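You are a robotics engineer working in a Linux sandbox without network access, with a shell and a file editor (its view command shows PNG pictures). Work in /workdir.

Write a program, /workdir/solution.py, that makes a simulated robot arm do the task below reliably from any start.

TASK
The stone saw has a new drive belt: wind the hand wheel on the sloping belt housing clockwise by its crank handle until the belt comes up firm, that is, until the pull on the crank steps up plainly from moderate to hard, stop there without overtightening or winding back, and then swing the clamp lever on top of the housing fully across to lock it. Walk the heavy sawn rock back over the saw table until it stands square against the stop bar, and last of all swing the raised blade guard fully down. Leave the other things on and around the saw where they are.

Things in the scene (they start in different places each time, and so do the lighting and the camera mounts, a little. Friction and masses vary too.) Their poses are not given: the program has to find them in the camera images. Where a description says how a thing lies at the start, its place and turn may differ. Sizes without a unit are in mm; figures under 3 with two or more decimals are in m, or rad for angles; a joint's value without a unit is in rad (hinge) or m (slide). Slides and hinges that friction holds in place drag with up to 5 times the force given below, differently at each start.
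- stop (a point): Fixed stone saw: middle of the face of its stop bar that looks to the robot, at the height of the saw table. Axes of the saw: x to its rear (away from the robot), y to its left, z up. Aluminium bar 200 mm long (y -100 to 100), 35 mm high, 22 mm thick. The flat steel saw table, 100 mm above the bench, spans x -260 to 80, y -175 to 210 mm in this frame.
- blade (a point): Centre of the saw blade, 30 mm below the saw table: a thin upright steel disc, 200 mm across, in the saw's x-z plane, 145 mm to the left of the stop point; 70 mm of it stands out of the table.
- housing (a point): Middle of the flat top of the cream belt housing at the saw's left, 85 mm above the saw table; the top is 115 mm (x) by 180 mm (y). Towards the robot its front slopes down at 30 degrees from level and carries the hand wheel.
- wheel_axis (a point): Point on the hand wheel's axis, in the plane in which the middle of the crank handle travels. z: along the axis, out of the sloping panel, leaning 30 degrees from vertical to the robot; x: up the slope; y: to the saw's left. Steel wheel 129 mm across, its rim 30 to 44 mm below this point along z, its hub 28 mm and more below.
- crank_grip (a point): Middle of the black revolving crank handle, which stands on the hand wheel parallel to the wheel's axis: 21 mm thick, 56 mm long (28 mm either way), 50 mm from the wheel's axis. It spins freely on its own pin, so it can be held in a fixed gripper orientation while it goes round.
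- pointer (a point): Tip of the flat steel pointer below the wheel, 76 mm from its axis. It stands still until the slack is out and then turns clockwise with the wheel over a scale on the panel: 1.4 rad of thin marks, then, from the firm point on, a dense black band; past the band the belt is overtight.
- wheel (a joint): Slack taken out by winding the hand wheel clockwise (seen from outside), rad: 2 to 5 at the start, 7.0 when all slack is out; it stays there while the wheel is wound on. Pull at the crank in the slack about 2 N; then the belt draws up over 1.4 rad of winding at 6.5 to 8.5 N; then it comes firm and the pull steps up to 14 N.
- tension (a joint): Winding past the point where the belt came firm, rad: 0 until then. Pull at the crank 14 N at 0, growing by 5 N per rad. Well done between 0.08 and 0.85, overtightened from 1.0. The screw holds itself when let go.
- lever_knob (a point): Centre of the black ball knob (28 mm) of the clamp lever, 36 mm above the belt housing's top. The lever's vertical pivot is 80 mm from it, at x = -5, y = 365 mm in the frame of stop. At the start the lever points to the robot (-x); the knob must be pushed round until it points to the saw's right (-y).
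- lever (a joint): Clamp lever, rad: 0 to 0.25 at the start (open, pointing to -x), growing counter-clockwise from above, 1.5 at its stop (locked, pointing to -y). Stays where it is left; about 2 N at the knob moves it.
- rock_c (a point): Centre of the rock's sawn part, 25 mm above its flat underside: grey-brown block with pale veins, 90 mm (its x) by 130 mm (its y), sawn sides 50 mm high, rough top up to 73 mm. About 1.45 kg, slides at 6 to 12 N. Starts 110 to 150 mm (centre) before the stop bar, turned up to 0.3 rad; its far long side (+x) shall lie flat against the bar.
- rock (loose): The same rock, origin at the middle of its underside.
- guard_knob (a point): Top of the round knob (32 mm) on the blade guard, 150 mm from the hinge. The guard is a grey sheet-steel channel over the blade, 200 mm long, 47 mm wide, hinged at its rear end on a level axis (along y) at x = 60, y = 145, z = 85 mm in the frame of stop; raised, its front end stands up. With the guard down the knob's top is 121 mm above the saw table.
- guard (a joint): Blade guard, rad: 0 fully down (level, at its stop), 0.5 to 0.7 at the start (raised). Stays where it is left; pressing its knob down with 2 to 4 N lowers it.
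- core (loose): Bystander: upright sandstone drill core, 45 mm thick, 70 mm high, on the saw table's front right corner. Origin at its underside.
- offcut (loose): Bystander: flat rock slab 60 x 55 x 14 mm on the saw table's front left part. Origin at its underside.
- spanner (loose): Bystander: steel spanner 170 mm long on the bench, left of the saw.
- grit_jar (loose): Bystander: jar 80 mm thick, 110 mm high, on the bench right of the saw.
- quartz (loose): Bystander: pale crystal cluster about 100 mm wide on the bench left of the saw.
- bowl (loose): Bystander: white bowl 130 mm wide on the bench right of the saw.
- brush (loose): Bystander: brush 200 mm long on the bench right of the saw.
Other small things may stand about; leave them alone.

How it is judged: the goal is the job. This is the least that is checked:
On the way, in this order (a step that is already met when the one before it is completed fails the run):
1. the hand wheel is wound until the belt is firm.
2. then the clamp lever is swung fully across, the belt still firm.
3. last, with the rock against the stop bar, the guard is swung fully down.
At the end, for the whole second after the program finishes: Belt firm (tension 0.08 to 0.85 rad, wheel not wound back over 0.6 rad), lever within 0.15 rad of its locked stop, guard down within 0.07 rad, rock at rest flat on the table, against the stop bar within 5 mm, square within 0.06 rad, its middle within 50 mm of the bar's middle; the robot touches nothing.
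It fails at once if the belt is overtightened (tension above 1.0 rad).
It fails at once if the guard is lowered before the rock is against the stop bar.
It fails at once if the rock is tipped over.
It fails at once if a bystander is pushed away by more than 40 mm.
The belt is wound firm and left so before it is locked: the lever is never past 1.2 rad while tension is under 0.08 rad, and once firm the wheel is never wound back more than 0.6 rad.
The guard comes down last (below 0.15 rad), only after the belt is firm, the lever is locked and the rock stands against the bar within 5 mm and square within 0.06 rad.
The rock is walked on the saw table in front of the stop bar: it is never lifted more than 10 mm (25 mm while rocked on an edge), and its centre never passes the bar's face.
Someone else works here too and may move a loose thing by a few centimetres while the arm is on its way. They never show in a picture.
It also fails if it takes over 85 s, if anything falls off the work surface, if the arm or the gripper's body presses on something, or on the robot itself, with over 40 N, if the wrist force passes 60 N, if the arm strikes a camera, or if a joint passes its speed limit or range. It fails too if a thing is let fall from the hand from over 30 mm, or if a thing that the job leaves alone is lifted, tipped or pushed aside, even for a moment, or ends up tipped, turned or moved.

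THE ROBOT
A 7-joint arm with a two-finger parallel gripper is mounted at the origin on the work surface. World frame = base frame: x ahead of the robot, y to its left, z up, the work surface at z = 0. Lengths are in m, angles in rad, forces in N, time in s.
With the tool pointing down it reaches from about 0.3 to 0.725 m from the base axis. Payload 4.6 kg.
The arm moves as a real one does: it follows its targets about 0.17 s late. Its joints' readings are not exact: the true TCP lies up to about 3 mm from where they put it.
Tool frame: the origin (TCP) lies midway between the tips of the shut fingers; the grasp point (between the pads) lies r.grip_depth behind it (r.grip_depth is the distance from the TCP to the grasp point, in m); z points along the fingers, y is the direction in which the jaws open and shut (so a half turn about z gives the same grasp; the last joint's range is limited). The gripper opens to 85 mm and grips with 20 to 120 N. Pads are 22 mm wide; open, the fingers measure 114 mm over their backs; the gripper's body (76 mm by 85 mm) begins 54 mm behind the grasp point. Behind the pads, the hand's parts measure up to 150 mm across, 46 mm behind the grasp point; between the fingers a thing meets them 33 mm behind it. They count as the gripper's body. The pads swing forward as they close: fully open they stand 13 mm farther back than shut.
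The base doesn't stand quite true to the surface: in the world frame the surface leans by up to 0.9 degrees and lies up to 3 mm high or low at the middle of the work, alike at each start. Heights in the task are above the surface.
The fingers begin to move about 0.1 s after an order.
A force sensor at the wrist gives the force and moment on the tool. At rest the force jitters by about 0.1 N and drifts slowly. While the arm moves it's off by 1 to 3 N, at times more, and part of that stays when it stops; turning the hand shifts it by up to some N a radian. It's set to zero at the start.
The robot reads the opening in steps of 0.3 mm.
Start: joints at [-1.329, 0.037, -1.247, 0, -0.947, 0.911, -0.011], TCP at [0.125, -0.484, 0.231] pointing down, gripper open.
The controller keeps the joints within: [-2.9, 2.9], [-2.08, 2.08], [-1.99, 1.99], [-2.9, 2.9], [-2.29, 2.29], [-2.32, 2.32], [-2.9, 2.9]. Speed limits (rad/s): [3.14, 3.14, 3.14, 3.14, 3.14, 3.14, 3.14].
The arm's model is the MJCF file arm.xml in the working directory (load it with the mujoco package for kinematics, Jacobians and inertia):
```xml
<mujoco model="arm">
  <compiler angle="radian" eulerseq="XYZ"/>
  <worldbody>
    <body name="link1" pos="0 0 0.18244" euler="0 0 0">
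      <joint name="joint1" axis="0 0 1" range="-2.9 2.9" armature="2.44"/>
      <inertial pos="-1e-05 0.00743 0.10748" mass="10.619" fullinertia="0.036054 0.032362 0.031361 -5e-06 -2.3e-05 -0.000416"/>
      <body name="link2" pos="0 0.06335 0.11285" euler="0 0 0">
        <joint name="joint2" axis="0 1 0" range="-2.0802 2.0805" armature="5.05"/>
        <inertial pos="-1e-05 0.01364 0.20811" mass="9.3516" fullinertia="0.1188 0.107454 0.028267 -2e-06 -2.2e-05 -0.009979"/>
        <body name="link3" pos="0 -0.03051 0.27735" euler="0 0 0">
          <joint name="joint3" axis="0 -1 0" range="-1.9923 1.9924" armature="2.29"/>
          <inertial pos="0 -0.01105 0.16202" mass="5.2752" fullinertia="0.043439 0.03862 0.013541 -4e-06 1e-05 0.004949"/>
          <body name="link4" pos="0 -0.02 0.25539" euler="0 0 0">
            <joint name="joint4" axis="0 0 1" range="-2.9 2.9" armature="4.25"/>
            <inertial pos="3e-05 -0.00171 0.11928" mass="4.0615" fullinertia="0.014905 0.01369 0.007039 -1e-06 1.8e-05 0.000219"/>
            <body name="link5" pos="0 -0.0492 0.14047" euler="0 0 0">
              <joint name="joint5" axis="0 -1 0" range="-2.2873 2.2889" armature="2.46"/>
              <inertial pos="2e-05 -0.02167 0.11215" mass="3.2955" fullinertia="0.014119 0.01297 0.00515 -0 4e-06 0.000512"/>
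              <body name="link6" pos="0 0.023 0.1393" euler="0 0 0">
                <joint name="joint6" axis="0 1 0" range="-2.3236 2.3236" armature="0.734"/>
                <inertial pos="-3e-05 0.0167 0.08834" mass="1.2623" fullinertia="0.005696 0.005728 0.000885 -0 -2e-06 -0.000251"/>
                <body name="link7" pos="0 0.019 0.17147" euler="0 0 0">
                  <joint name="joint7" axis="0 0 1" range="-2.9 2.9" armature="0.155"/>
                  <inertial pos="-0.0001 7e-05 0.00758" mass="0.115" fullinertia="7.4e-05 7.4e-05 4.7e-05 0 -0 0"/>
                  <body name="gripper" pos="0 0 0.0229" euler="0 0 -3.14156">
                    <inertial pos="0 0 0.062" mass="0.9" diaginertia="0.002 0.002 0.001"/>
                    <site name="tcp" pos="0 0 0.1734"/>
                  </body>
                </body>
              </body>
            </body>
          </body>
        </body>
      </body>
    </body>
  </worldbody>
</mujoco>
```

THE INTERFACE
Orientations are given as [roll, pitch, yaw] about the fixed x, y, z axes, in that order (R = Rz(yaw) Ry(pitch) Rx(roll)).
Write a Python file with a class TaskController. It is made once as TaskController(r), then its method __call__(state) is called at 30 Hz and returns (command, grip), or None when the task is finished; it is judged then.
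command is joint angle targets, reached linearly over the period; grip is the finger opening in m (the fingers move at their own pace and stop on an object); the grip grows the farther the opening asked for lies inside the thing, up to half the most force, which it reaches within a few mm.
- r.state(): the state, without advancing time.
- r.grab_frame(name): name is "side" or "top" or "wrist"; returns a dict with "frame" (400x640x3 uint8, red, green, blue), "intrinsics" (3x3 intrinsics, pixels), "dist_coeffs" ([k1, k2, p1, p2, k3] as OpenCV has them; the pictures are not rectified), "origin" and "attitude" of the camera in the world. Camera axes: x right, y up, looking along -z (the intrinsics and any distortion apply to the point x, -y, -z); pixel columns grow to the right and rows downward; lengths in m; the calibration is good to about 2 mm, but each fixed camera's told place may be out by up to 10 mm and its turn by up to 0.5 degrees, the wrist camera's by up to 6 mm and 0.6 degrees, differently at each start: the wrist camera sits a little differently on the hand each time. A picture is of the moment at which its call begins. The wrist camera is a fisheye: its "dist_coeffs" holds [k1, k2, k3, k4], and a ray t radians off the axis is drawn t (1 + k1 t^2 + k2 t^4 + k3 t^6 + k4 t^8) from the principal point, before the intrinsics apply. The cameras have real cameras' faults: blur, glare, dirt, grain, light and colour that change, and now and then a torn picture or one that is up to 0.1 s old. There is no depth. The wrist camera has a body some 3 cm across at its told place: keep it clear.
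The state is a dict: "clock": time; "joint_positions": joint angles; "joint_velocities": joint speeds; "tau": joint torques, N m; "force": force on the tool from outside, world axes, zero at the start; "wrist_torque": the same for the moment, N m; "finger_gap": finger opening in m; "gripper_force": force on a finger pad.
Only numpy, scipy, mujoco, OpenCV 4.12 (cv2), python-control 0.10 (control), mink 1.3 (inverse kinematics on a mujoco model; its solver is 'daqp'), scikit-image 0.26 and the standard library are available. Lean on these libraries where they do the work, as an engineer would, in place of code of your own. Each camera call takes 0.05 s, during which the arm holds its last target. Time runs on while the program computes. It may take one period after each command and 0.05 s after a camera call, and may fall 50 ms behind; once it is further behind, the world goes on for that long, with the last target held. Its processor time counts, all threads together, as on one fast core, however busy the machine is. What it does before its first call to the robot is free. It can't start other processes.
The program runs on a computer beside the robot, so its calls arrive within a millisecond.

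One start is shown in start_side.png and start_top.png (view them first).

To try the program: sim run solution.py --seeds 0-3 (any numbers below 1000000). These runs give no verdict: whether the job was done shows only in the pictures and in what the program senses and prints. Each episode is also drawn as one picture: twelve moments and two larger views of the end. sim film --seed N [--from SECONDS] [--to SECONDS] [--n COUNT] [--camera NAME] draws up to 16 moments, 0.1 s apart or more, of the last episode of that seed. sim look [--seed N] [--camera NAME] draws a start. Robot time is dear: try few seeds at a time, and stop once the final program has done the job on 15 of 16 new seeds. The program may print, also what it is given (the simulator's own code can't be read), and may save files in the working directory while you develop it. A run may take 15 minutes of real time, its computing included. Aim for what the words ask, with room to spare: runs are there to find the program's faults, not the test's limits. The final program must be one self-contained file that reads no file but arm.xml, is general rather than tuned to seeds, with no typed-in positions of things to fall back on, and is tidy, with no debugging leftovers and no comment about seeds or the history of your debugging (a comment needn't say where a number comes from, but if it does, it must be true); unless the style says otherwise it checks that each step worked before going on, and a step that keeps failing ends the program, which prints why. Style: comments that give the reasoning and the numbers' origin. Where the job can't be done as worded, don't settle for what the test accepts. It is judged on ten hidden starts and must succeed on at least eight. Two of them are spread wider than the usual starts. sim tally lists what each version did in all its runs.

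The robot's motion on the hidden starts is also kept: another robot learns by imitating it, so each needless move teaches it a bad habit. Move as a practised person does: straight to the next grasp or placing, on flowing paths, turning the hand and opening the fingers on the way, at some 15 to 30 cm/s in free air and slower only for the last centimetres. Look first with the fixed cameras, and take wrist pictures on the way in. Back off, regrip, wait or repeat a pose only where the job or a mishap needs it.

View /workdir/start_side.png

View /workdir/start_top.png

```bash
cd /workdir; ls -la; sim --help; nproc; python -V
```

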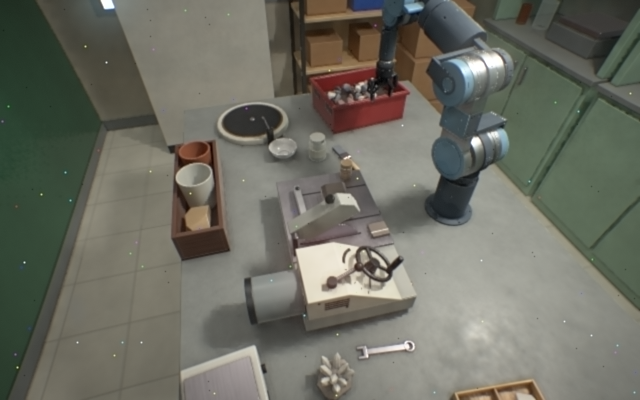

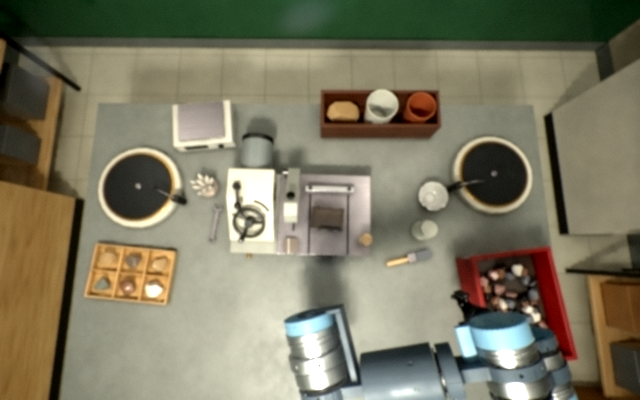

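```text
total 620
drwxr-xr-x  3 agent agent   4096 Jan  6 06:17 .
drwxr-xr-x 23 root  root    4096 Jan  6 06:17 ..
-rw-r--r--  1 agent agent   2422 Jan  1  1970 arm.xml
drwxr-xr-x  2 agent agent   4096 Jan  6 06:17 pics
-rw-r--r--  1 agent agent 273820 Jan  1  1970 start_side.png
-rw-r--r--  1 agent agent 342386 Jan  1  1970 start_top.png
usage: sim [-h] {run,look,film,tally} ...

positional arguments:
  {run,look,film,tally}

options:
  -h, --help            show this help message and exit
4
Python 3.13.15
```

```bash
cd /workdir; for c in run look film tally; do sim $c --help; done; ls pics; sim tally; python -c "
import cv2
for n,b in (('side',(220,130,440,350)),('top',(200,120,400,280))):
    i=cv2.imread(f'start_{n}.png')[b[1]:b[3],b[0]:b[2]]
    cv2.imwrite(f'/tmp/{n}.png',cv2.resize(i,None,fx=5,fy=5,interpolation=cv2.INTER_CUBIC))
"
```

View /tmp/side.png

View /tmp/top.png

```text
usage: sim run [-h] [--seeds SEEDS] [--film] program

positional arguments:
  program

options:
  -h, --help     show this help message and exit
  --seeds SEEDS
  --film
usage: sim look [-h] [--seed SEED] [--camera CAMERA]

options:
  -h, --help       show this help message and exit
  --seed SEED
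  --camera CAMERA
usage: sim film [-h] [--seed SEED] [--from START] [--to STOP] [--n N]
                [--camera CAMERA]

options:
  -h, --help       show this help message and exit
  --seed SEED
  --from START
  --to STOP
  --n N
  --camera CAMERA
usage: sim tally [-h] [program]

positional arguments:
  program

options:
  -h, --help  show this help message and exit
no runs yet
```

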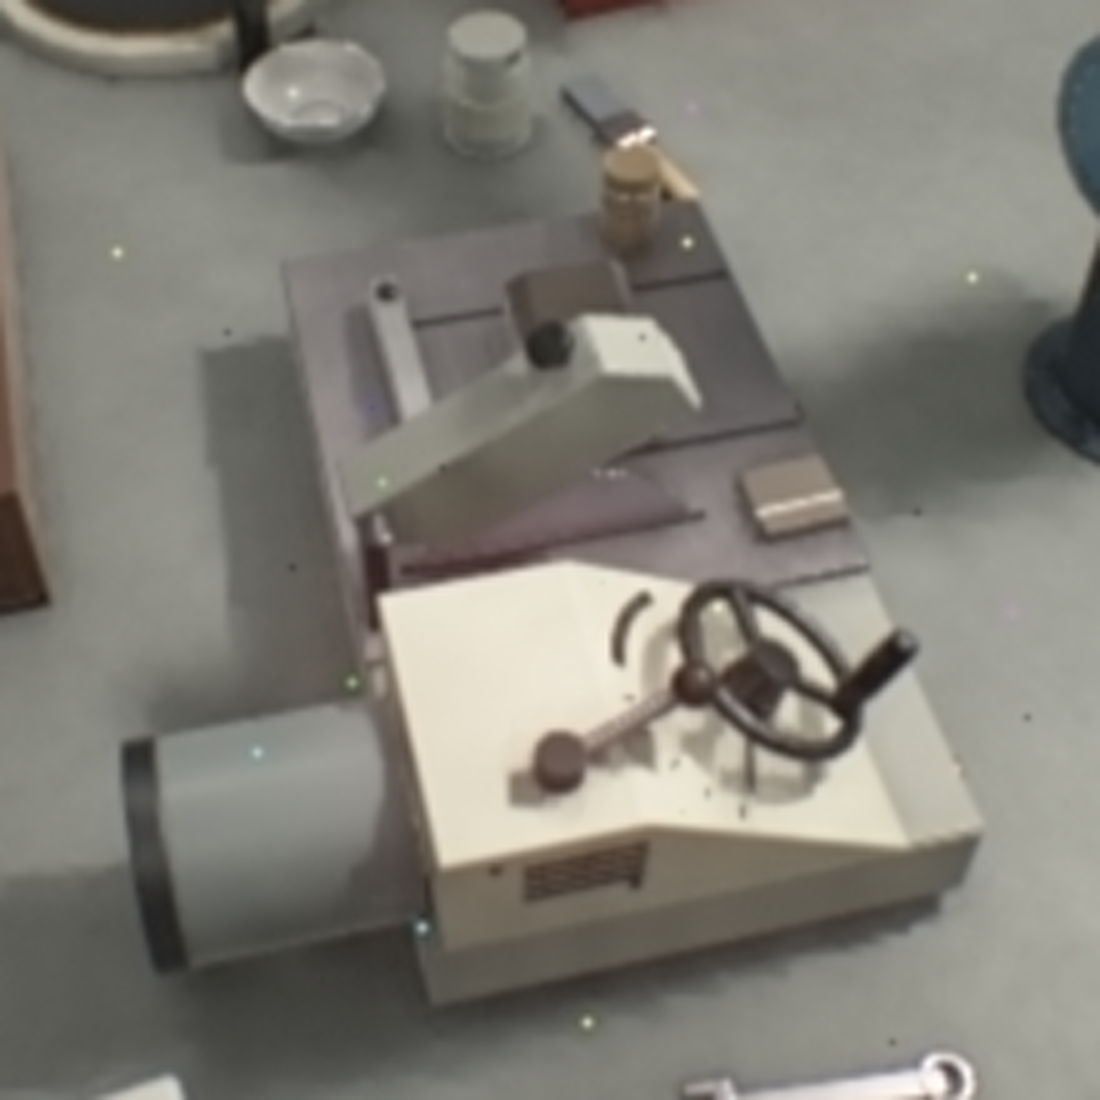

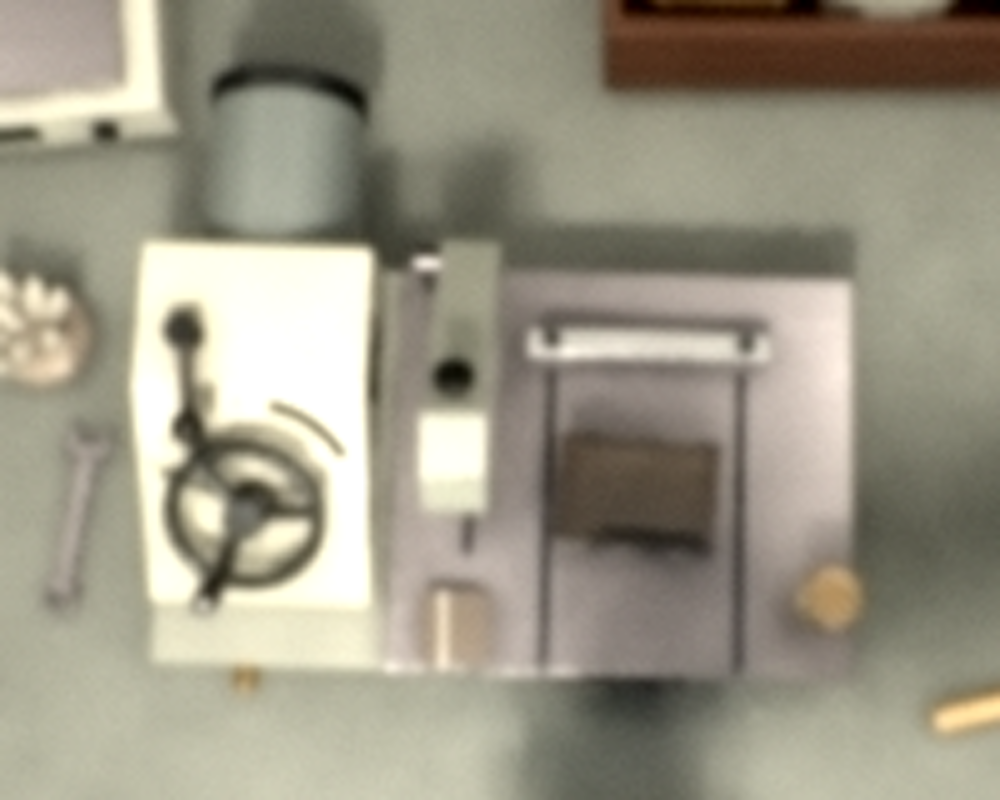

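```bash
cd /workdir; mkdir -p data dev; cat > dev/probe0.py <<'E'
import numpy as np, pickle, time, os
class TaskController:
    def __init__(s,r):
        s.r=r
        d={'state':r.state(),'gd':r.grip_depth}
        for n in ('side','top','wrist'):
            d[n]=[r.grab_frame(n) for _ in range(3 if n!='wrist' else 1)]
        print(d['state'],r.grip_depth,[a for a in dir(r) if a[0]!='_'])
        for n in ('side','top','wrist'): print(n,{k:v for k,v in d[n][0].items() if k!='frame'})
        fn='data/p0_%d.pkl'%time.time_ns(); print(fn)
        pickle.dump(d,open(fn,'wb'))
    def __call__(s,st): return None
E
sim run dev/probe0.py --seeds 0-1; ls data pics; sim look --seed 2; sim look --seed 2 --camera wrist
```

```text
seed 0: ran (1.65 s)
  peaks (forces smoothed over 0.04 s; joint_speed as a share of its limit): {'wrist_N': 0.05, 'joint_speed': 0.0}
  printed:
    {'clock': 0.0, 'joint_positions': array([-1.32930286e+00,  3.71255247e-02, -1.24703386e+00,  5.83667002e-05,
           -9.47191044e-01,  9.10693111e-01, -1.12965219e-02]), 'joint_velocities': array([-0.00356219, -0.00226744, -0.00190749, -0.00019292,  0.0017155 ,
            0.00554902,  0.00054494]), 'tau': array([ 1.19066597e-01, -5.52247730e+01,  5.26221288e+01, -2.93728843e+00,
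            5.36151567e+00, -7.78273383e-03,  5.38329978e-03]), 'force': array([0., 0., 0.]), 'wrist_torque': array([-0.0025479 , -0.00164808, -0.00383244]), 'gripper_force': 0.0, 'finger_gap': 0.085484} 0.0187 ['MotionError', 'grab_frame', 'grip_depth', 'state']
    side {'intrinsics': array([[352.43333333,   0.        , 319.5       ],
           [  0.        , 352.43333333, 199.5       ],
           [  0.        ,   0.        ,   1.        ]]), 'dist_coeffs': array([-0.05,  0.06,  0.  ,  0.  ,  0.  ]), 'origin': array([0.73092817, 0.77453803, 0.9868244 ]), 'attitude': array([ 0.78889331, -0.02354338,  2.89777   ])}
    top {'intrinsics': array([[291.31111111,   0.        , 319.65555556],
           [  0.        , 291.31111111, 205.47777778],
           [  0.        ,   0.        ,   1.        ]]), 'dist_coeffs': array([0., 0., 0., 0., 0.]), 'origin': array([ 0.31590591, -0.00823868,  1.31275902]), 'attitude': array([ 0.17876652,  0.00180078, -1.58093639])}
    wrist {'intrinsics': array([[237.05,   0.  , 319.5 ],
           [  0.  , 237.6 , 199.5 ],
           [  0.  ,   0.  ,   1.  ]]), 'dist_coeffs': array([0.3497, 0.0012, 0.    , 0.    ]), 'origin': array([ 0.12636954, -0.57024442,  0.3735029 ]), 'attitude': array([-3.34883771e-01,  1.50583292e-04, -2.88922958e+00])}
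    data/p0_1799216314593122372.pkl
seed 1: ran (1.65 s)
  peaks (forces smoothed over 0.04 s; joint_speed as a share of its limit): {'wrist_N': 0.05, 'joint_speed': 0.0}
  printed:
    {'clock': 0.0, 'joint_positions': array([-1.32930056e+00,  3.71276381e-02, -1.24703708e+00,  5.60712365e-05,
           -9.47190393e-01,  9.10699210e-01, -1.13010801e-02]), 'joint_velocities': array([-0.00303496, -0.00092847,  0.00497121,  0.00292612,  0.00216808,
            0.0028123 ,  0.00157787]), 'tau': array([ 1.19849059e-01, -5.52189507e+01,  5.26249278e+01, -2.93035768e+00,
            5.36670207e+00, -5.54657722e-03,  5.29213881e-03]), 'force': array([0., 0., 0.]), 'wrist_torque': array([ 0.00378189, -0.0086528 ,  0.00256002]), 'gripper_force': 0.0, 'finger_gap': 0.085484} 0.0187 ['MotionError', 'grab_frame', 'grip_depth', 'state']
    side {'intrinsics': array([[352.43333333,   0.        , 319.5       ],
           [  0.        , 352.43333333, 199.5       ],
           [  0.        ,   0.        ,   1.        ]]), 'dist_coeffs': array([-0.05,  0.06,  0.  ,  0.  ,  0.  ]), 'origin': array([0.73066573, 0.78840267, 1.00176972]), 'attitude': array([0.78405608, 0.00973123, 2.86129044])}
    top {'intrinsics': array([[291.31111111,   0.        , 319.65555556],
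           [  0.        , 291.31111111, 205.47777778],
           [  0.        ,   0.        ,   1.        ]]), 'dist_coeffs': array([0., 0., 0., 0., 0.]), 'origin': array([0.29352407, 0.00378551, 1.33077063]), 'attitude': array([ 0.18731391,  0.01039505, -1.59051871])}
    wrist {'intrinsics': array([[237.05,   0.  , 319.5 ],
           [  0.  , 237.6 , 199.5 ],
           [  0.  ,   0.  ,   1.  ]]), 'dist_coeffs': array([0.3497, 0.0012, 0.    , 0.    ]), 'origin': array([ 0.12637177, -0.5702435 ,  0.37349591]), 'attitude': array([-3.34883771e-01,  1.50583292e-04, -2.88922958e+00])}
    data/p0_1799216314434234181.pkl
2 run
data:
p0_1799216314434234181.pkl
p0_1799216314593122372.pkl

pics:
picture: /workdir/pics/look_1.png
picture: /workdir/pics/look_2.png
```

```bash
cd /workdir; sim run dev/probe0.py --seeds 2-11 | grep -E "^seed|data/"; python -c "
import pickle,glob,cv2,numpy as np
F=sorted(glob.glob('data/p0_*.pkl'))
for n,b in (('side',(180,110,480,380)),('top',(180,100,430,300))):
    T=[cv2.resize(pickle.load(open(f,'rb'))[n][0]['frame'][b[1]:b[3],b[0]:b[2],::-1],(480,410),interpolation=cv2.INTER_CUBIC) for f in F]
    cv2.imwrite(f'/tmp/{n}.png',np.vstack([np.hstack(T[i:i+4]) for i in (0,4,8)]))
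"
```

View /tmp/side.png

View /tmp/top.png

View /workdir/pics/look_2.png

```text
seed 2: ran (1.65 s)
    data/p0_1799216357711053462.pkl
seed 3: ran (1.65 s)
    data/p0_1799216361654639267.pkl
seed 4: ran (1.65 s)
    data/p0_1799216361570189792.pkl
seed 5: ran (1.65 s)
    data/p0_1799216361045243653.pkl
seed 6: ran (1.65 s)
    data/p0_1799216380967703095.pkl
seed 7: ran (1.65 s)
    data/p0_1799216385596489770.pkl
seed 8: ran (1.65 s)
    data/p0_1799216385172572625.pkl
seed 9: ran (1.65 s)
    data/p0_1799216384933442919.pkl
seed 10: ran (1.65 s)
    data/p0_1799216400270236085.pkl
seed 11: ran (1.65 s)
    data/p0_1799216402839999332.pkl
```

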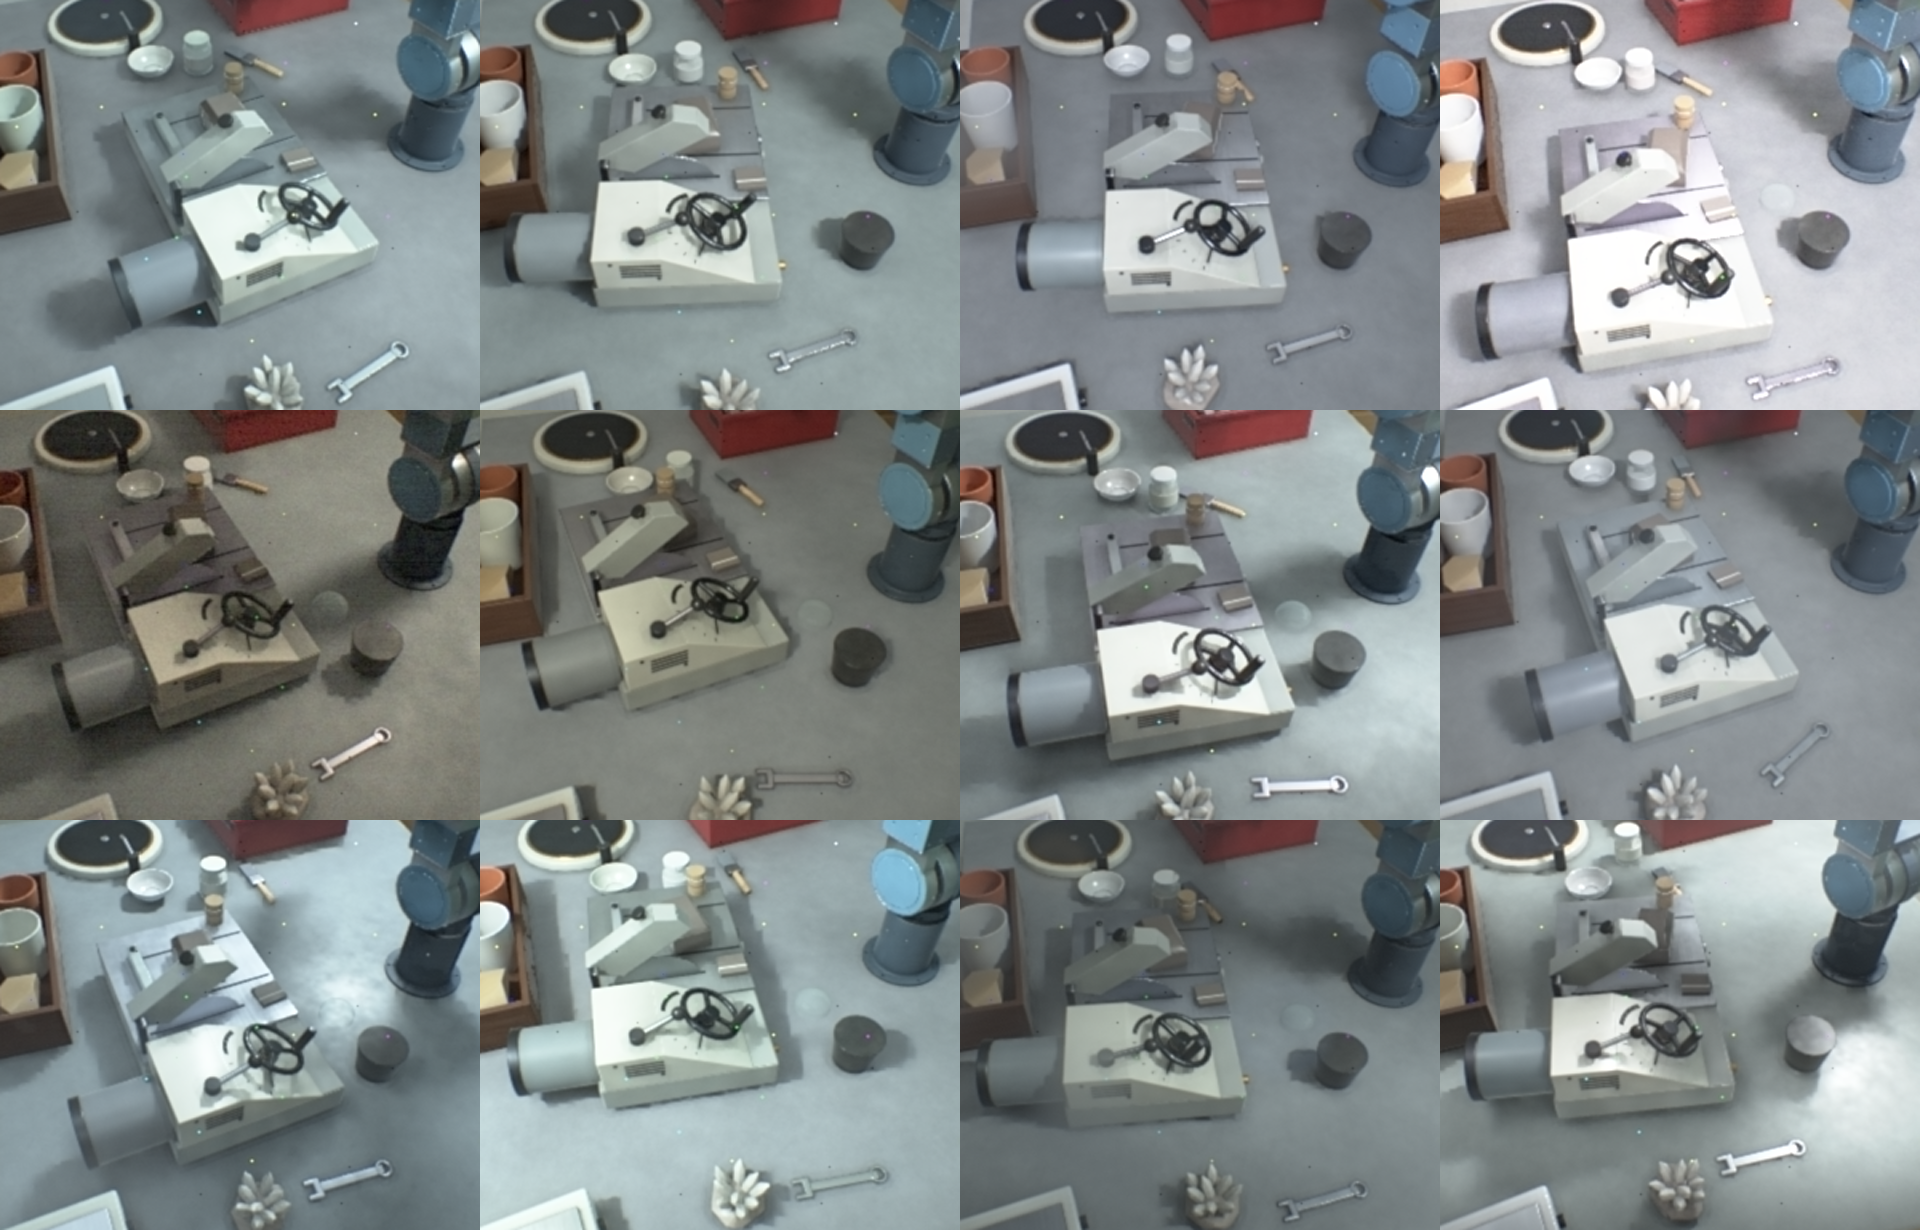

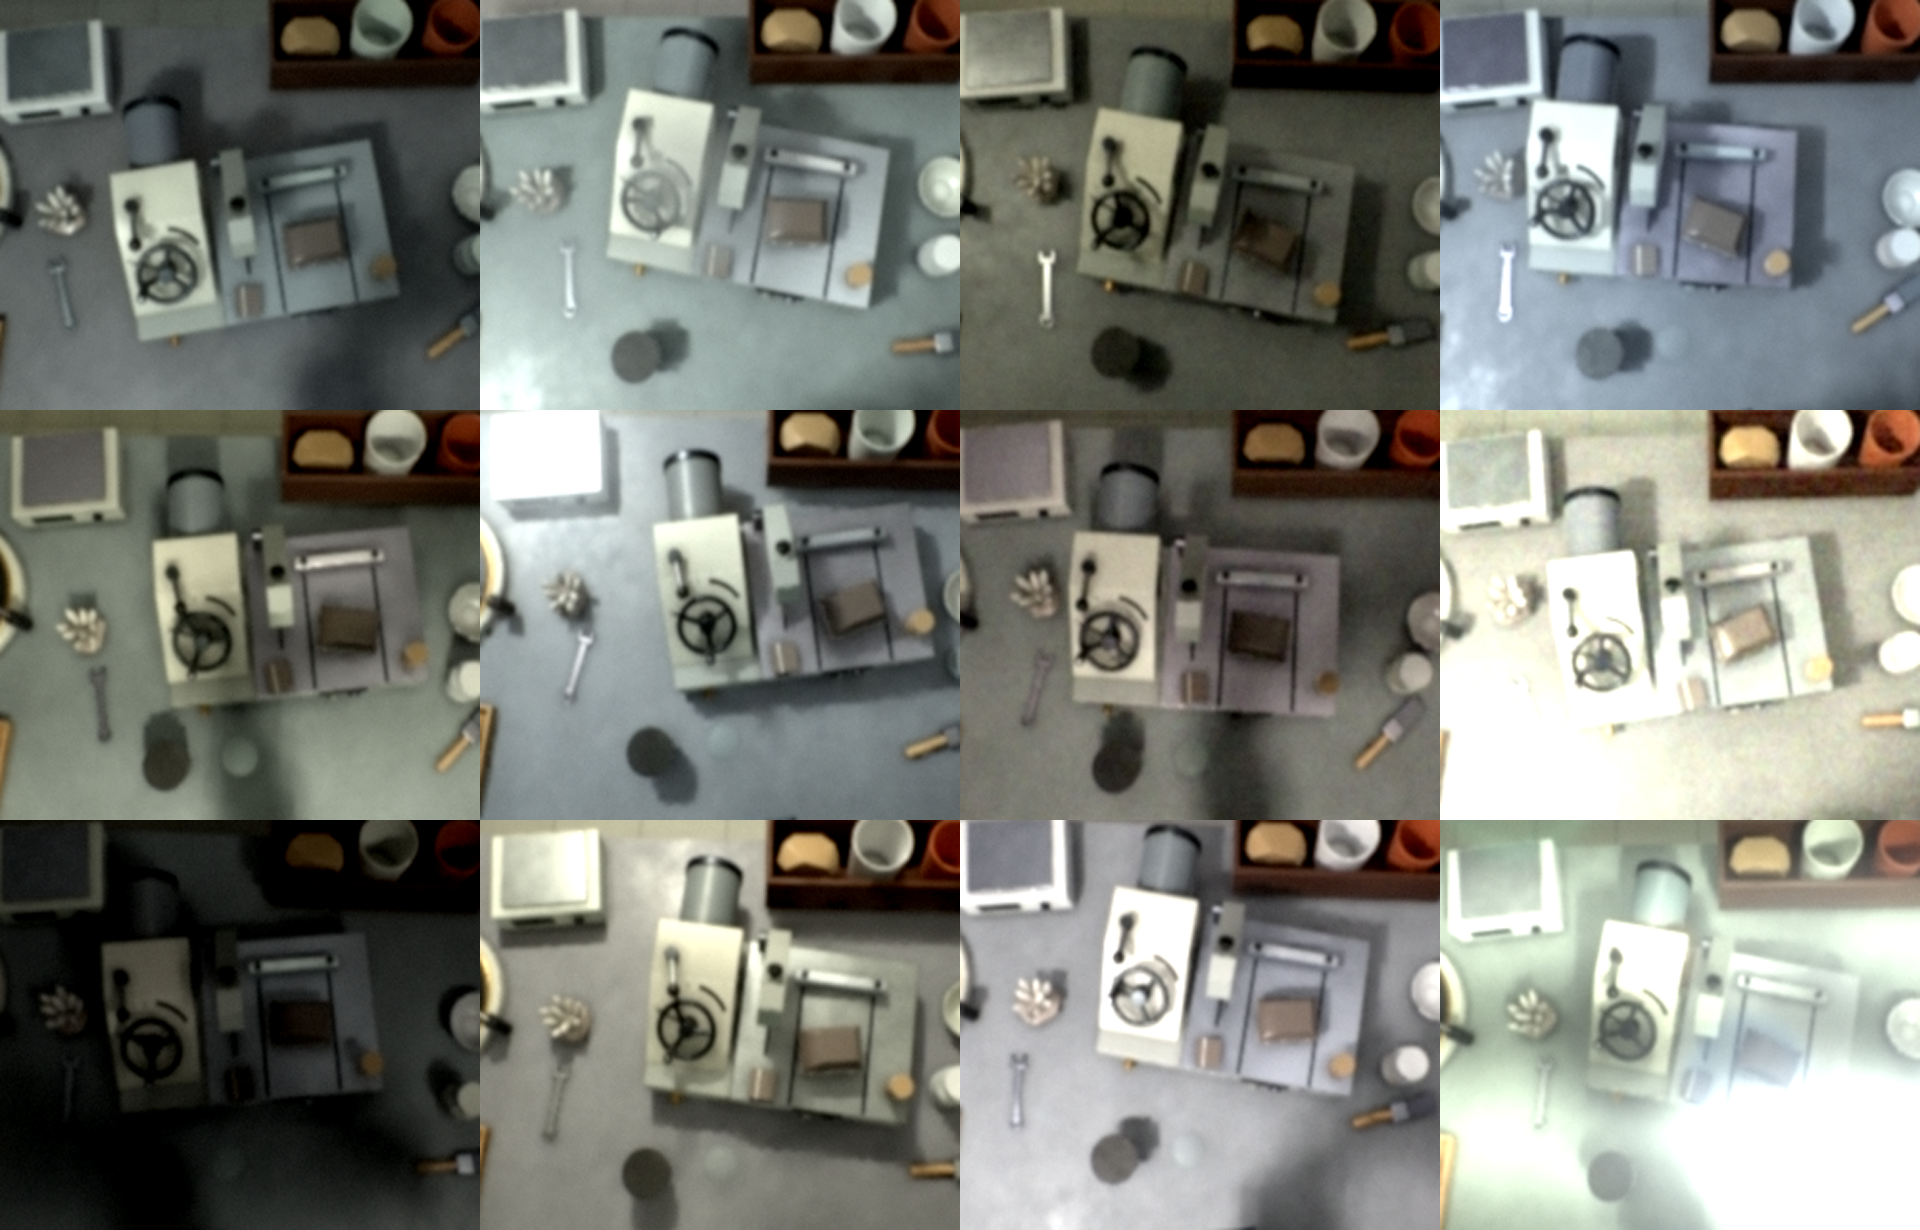

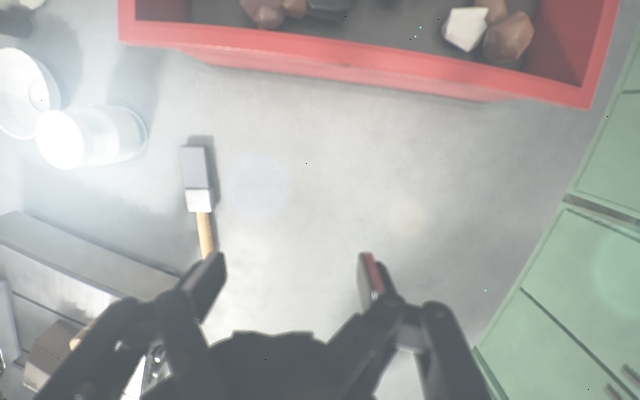

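```bash
cd /workdir; cat > dev/kin.py <<'E'
import numpy as np, mujoco, mink, cv2
from scipy.spatial.transform import Rotation as Rot
M=mujoco.MjModel.from_xml_path('arm.xml'); D=mujoco.MjData(M)
Q0=np.array([-1.329, 0.037, -1.247, 0, -0.947, 0.911, -0.011])
def fk(q):
    D.qpos[:]=q; mujoco.mj_kinematics(M,D); return D.site_xpos[0].copy(),D.site_xmat[0].reshape(3,3).copy()
def eul(a): return Rot.from_euler('xyz',a).as_matrix()
def proj(f,P,fish=False):
    c=(np.atleast_2d(P)-f['origin'])@eul(f['attitude'])*[1,-1,-1]; K=f['intrinsics']; k=f['dist_coeffs']
    if len(k)==4:
        r=np.hypot(c[:,0],c[:,1]); t=np.arctan2(r,c[:,2]); s=t*(1+k[0]*t**2+k[1]*t**4)/r; xy=c[:,:2]*s[:,None]
    else:
        xy=c[:,:2]/c[:,2:]; r2=(xy**2).sum(1,keepdims=True); xy=xy*(1+k[0]*r2+k[1]*r2**2)
    return xy*[K[0,0],K[1,1]]+K[:2,2]
def ray(f,uv):
    K=f['intrinsics']; k=f['dist_coeffs']; uv=np.array(uv,float).reshape(-1,1,2)
    xy=(cv2.fisheye.undistortPoints(uv,K,k) if len(k)==4 else cv2.undistortPoints(uv,K,k)).reshape(-1,2)
    d=np.c_[xy,np.ones(len(xy))]*[1,-1,-1]@eul(f['attitude']).T
    return d/np.linalg.norm(d,axis=1,keepdims=True)
def ik(q,p,R,n=60):
    c=mink.Configuration(M); c.update(q)
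    t=mink.FrameTask('tcp','site',1.,0.3); t.set_target(mink.SE3.from_rotation_and_translation(mink.SO3.from_matrix(R),np.array(p,float)))
    po=mink.PostureTask(M,np.array([0,1,1,1,1,1,0])*1e-2); po.set_target(Q0)
    for i in range(n):
        v=mink.solve_ik(c,[t,po],1.,'daqp',1e-3); c.integrate_inplace(v*0.5,1.)
    return c.q.copy()
def tool(yaw,tilt,spin=0):
    return eul([0,0,yaw])@eul([0,-tilt,0])@np.diag([1.,-1,-1])@eul([0,0,spin])
E
python - <<'E'
import sys; sys.path.insert(0,'dev')
from kin import *
import pickle,glob
np.set_printoptions(precision=4,suppress=True)
F=sorted(glob.glob('data/p0_*.pkl')); T=[]
for f in F:
    d=pickle.load(open(f,'rb')); p,R=fk(d['state']['joint_positions']); w=d['wrist'][0]
    print(R.T@(w['origin']-p),Rot.from_matrix(R.T@eul(w['attitude'])).as_euler('xyz'))
    T.append(w['frame'][200:,:,::-1])
print(p,R)
cv2.imwrite('/tmp/a.png',np.vstack([np.hstack(T[i:i+3]) for i in (0,3,6,9)]))
d=pickle.load(open(F[1],'rb')); f=d['top'][0]
for uv,z in (((180+655/1.92-250,100+195/2.05),.21),((180+(812-480)/1.92,100+168/2.05),.1)):
    r=ray(f,uv)[0]; print(f['origin']+r*(z-f['origin'][2])/r[2])
E
```

View /tmp/a.png

```text
[ 0.0838  0.0203 -0.1424] [ 2.8072 -0.0001  1.5712]
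[ 0.0838  0.0203 -0.1424] [ 2.8072 -0.0001  1.5712]
[ 0.0838  0.0203 -0.1424] [ 2.8072 -0.0001  1.5712]
[ 0.0838  0.0203 -0.1424] [ 2.8072 -0.0001  1.5712]
[ 0.0838  0.0203 -0.1424] [ 2.8072 -0.0001  1.5712]
[ 0.0838  0.0203 -0.1424] [ 2.8072 -0.0001  1.5712]
[ 0.0838  0.0203 -0.1424] [ 2.8072 -0.0001  1.5712]
[ 0.0838  0.0203 -0.1424] [ 2.8072 -0.0001  1.5712]
[ 0.0838  0.0203 -0.1424] [ 2.8072 -0.0001  1.5712]
[ 0.0838  0.0203 -0.1424] [ 2.8072 -0.0001  1.5712]
[ 0.0838  0.0203 -0.1424] [ 2.8072 -0.0001  1.5712]
[ 0.0838  0.0203 -0.1424] [ 2.8072 -0.0001  1.5712]
[ 0.125  -0.484   0.2311] [[ 0.2501 -0.9682 -0.0001]
 [-0.9682 -0.2501  0.0005]
 [-0.0005 -0.0001 -1.    ]]
[0.5579 0.1792 0.21  ]
[ 0.6362 -0.1521  0.1   ]
```

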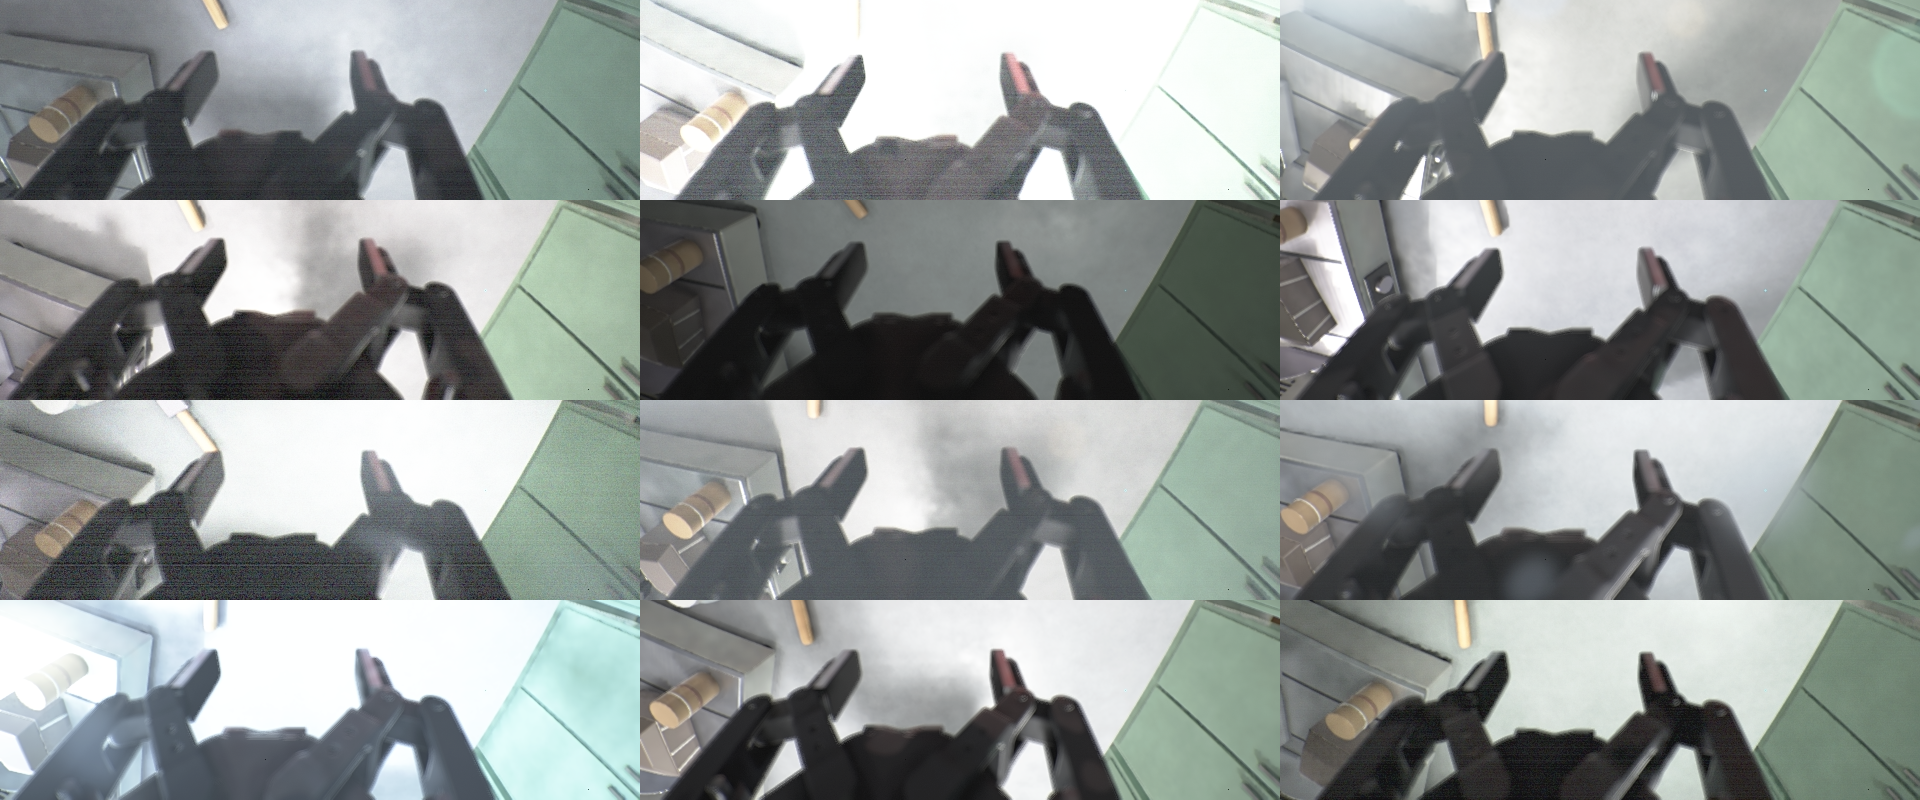

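```bash
cd /workdir; python - <<'E'
import sys; sys.path.insert(0,'dev')
from kin import *
np.set_printoptions(precision=3,suppress=True)
V=[((.36,-.25,.38),-.5,.4),((.42,-.12,.30),0,.5),((.55,-.10,.42),0,.15),((.42,.02,.42),.5,.5),((.40,.16,.36),0,.55),((.52,.20,.38),0,.15),((.42,.32,.36),-.6,.55),((.55,.36,.34),-1.3,.45),((.30,.15,.30),0,.9)]
q=Q0;Q=[]
for p,y,t in V:
    q=ik(q,p,tool(y,t)); print(q,fk(q)[0]); Q.append(q.round(4).tolist())
open('dev/probe1.py','w').write('''import numpy as np, pickle, time
Q=%r
class TaskController:
    def __init__(s,r): s.r=r; s.g=s.run()
    def run(s):
        r=s.r; q=r.state()['joint_positions']; d=[]
        def g(n):
            st=r.state(); f=r.grab_frame(n); f['q']=st['joint_positions']; f['name']=n; d.append(f)
        for n in ('side','top','wrist'): g(n)
        for t in Q:
            t=np.array(t); n=int(30*max(1.0,np.abs(t-q).max()/0.7))
            for i in range(1,n+1):
                u=i/n; yield q+(t-q)*u*u*(3-2*u),0.085
            q=t
            for i in range(14): yield q,0.085
            g('wrist'); print(np.round(r.state()['force'],2),np.round(r.state()['joint_positions']-q,4))
        fn='data/p1_%%d.pkl'%%time.time_ns(); print(fn); pickle.dump(d,open(fn,'wb'))
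    def __call__(s,st): return next(s.g,None)
'''%Q)
E
sim run dev/probe1.py --seeds 0 --film
```

```text
[-0.713 -0.53  -1.434  0.086 -1.114  0.733 -0.174] [ 0.36 -0.25  0.38]
[-0.607 -0.722 -1.764  0.278 -1.159  0.516 -0.518] [ 0.42 -0.12  0.3 ]
[-0.218  0.178 -0.752  0.037 -0.797  1.266 -0.198] [ 0.55 -0.1   0.42]
[-0.458 -0.569 -1.409  0.437 -1.148  0.814 -0.72 ] [0.42 0.02 0.42]
[ 0.821 -0.687 -1.647 -0.4   -1.163  0.608  0.658] [0.4  0.16 0.36]
[ 0.408  0.134 -0.874 -0.065 -0.841  1.152  0.377] [0.52 0.2  0.38]
[ 1.134  0.078 -1.101 -0.598 -0.925  1.061  1.493] [0.42 0.32 0.36]
[ 0.806  0.934 -0.184 -0.483 -0.234  1.955  1.852] [0.547 0.357 0.338]
[ 2.004 -0.692 -1.992 -0.934 -2.252 -0.167  1.626] [0.3   0.152 0.303]
seed 0: ran (19.57 s)
  peaks (forces smoothed over 0.04 s; joint_speed as a share of its limit): {'wrist_N': 1.51, 'joint_speed': 0.34}
  printed:
    [-0.93 -0.39 -0.71] [-0.0007  0.0006  0.0001 -0.0002  0.0002  0.0001  0.0001]
    [-1.41 -0.93 -0.92] [-0.0001  0.0001  0.0003 -0.0003  0.0001  0.0001  0.0001]
    [-1.95 -0.91 -0.46] [-0.0002 -0.0005 -0.0004  0.0002 -0.0003 -0.0003 -0.0002]
    [-1.41 -1.51 -0.6 ] [ 0.0002  0.0007  0.0005 -0.0006  0.0004  0.0003  0.0003]
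    [-1.51 -0.97 -0.73] [-0.0004  0.      0.0001  0.0004 -0.      0.     -0.0002]
    [-1.84 -0.88 -0.21] [ 0.0005 -0.0007 -0.0004 -0.0004 -0.0003 -0.0003  0.0002]
    [-0.78 -0.25 -0.73] [-0.0005  0.0001  0.0002  0.0004  0.0002  0.0002 -0.0003]
    [-0.11 -0.19 -0.57] [ 0.0005 -0.0006 -0.0003 -0.0002 -0.0004 -0.0003 -0.0001]
    [-1.04 -0.67 -1.03] [-0.0002  0.0002  0.0006  0.0001  0.0003  0.0001  0.0001]
    data/p1_1799216567496507977.pkl
seed 0 drawn, picture: /workdir/pics/film_13_0.png
1 run
```

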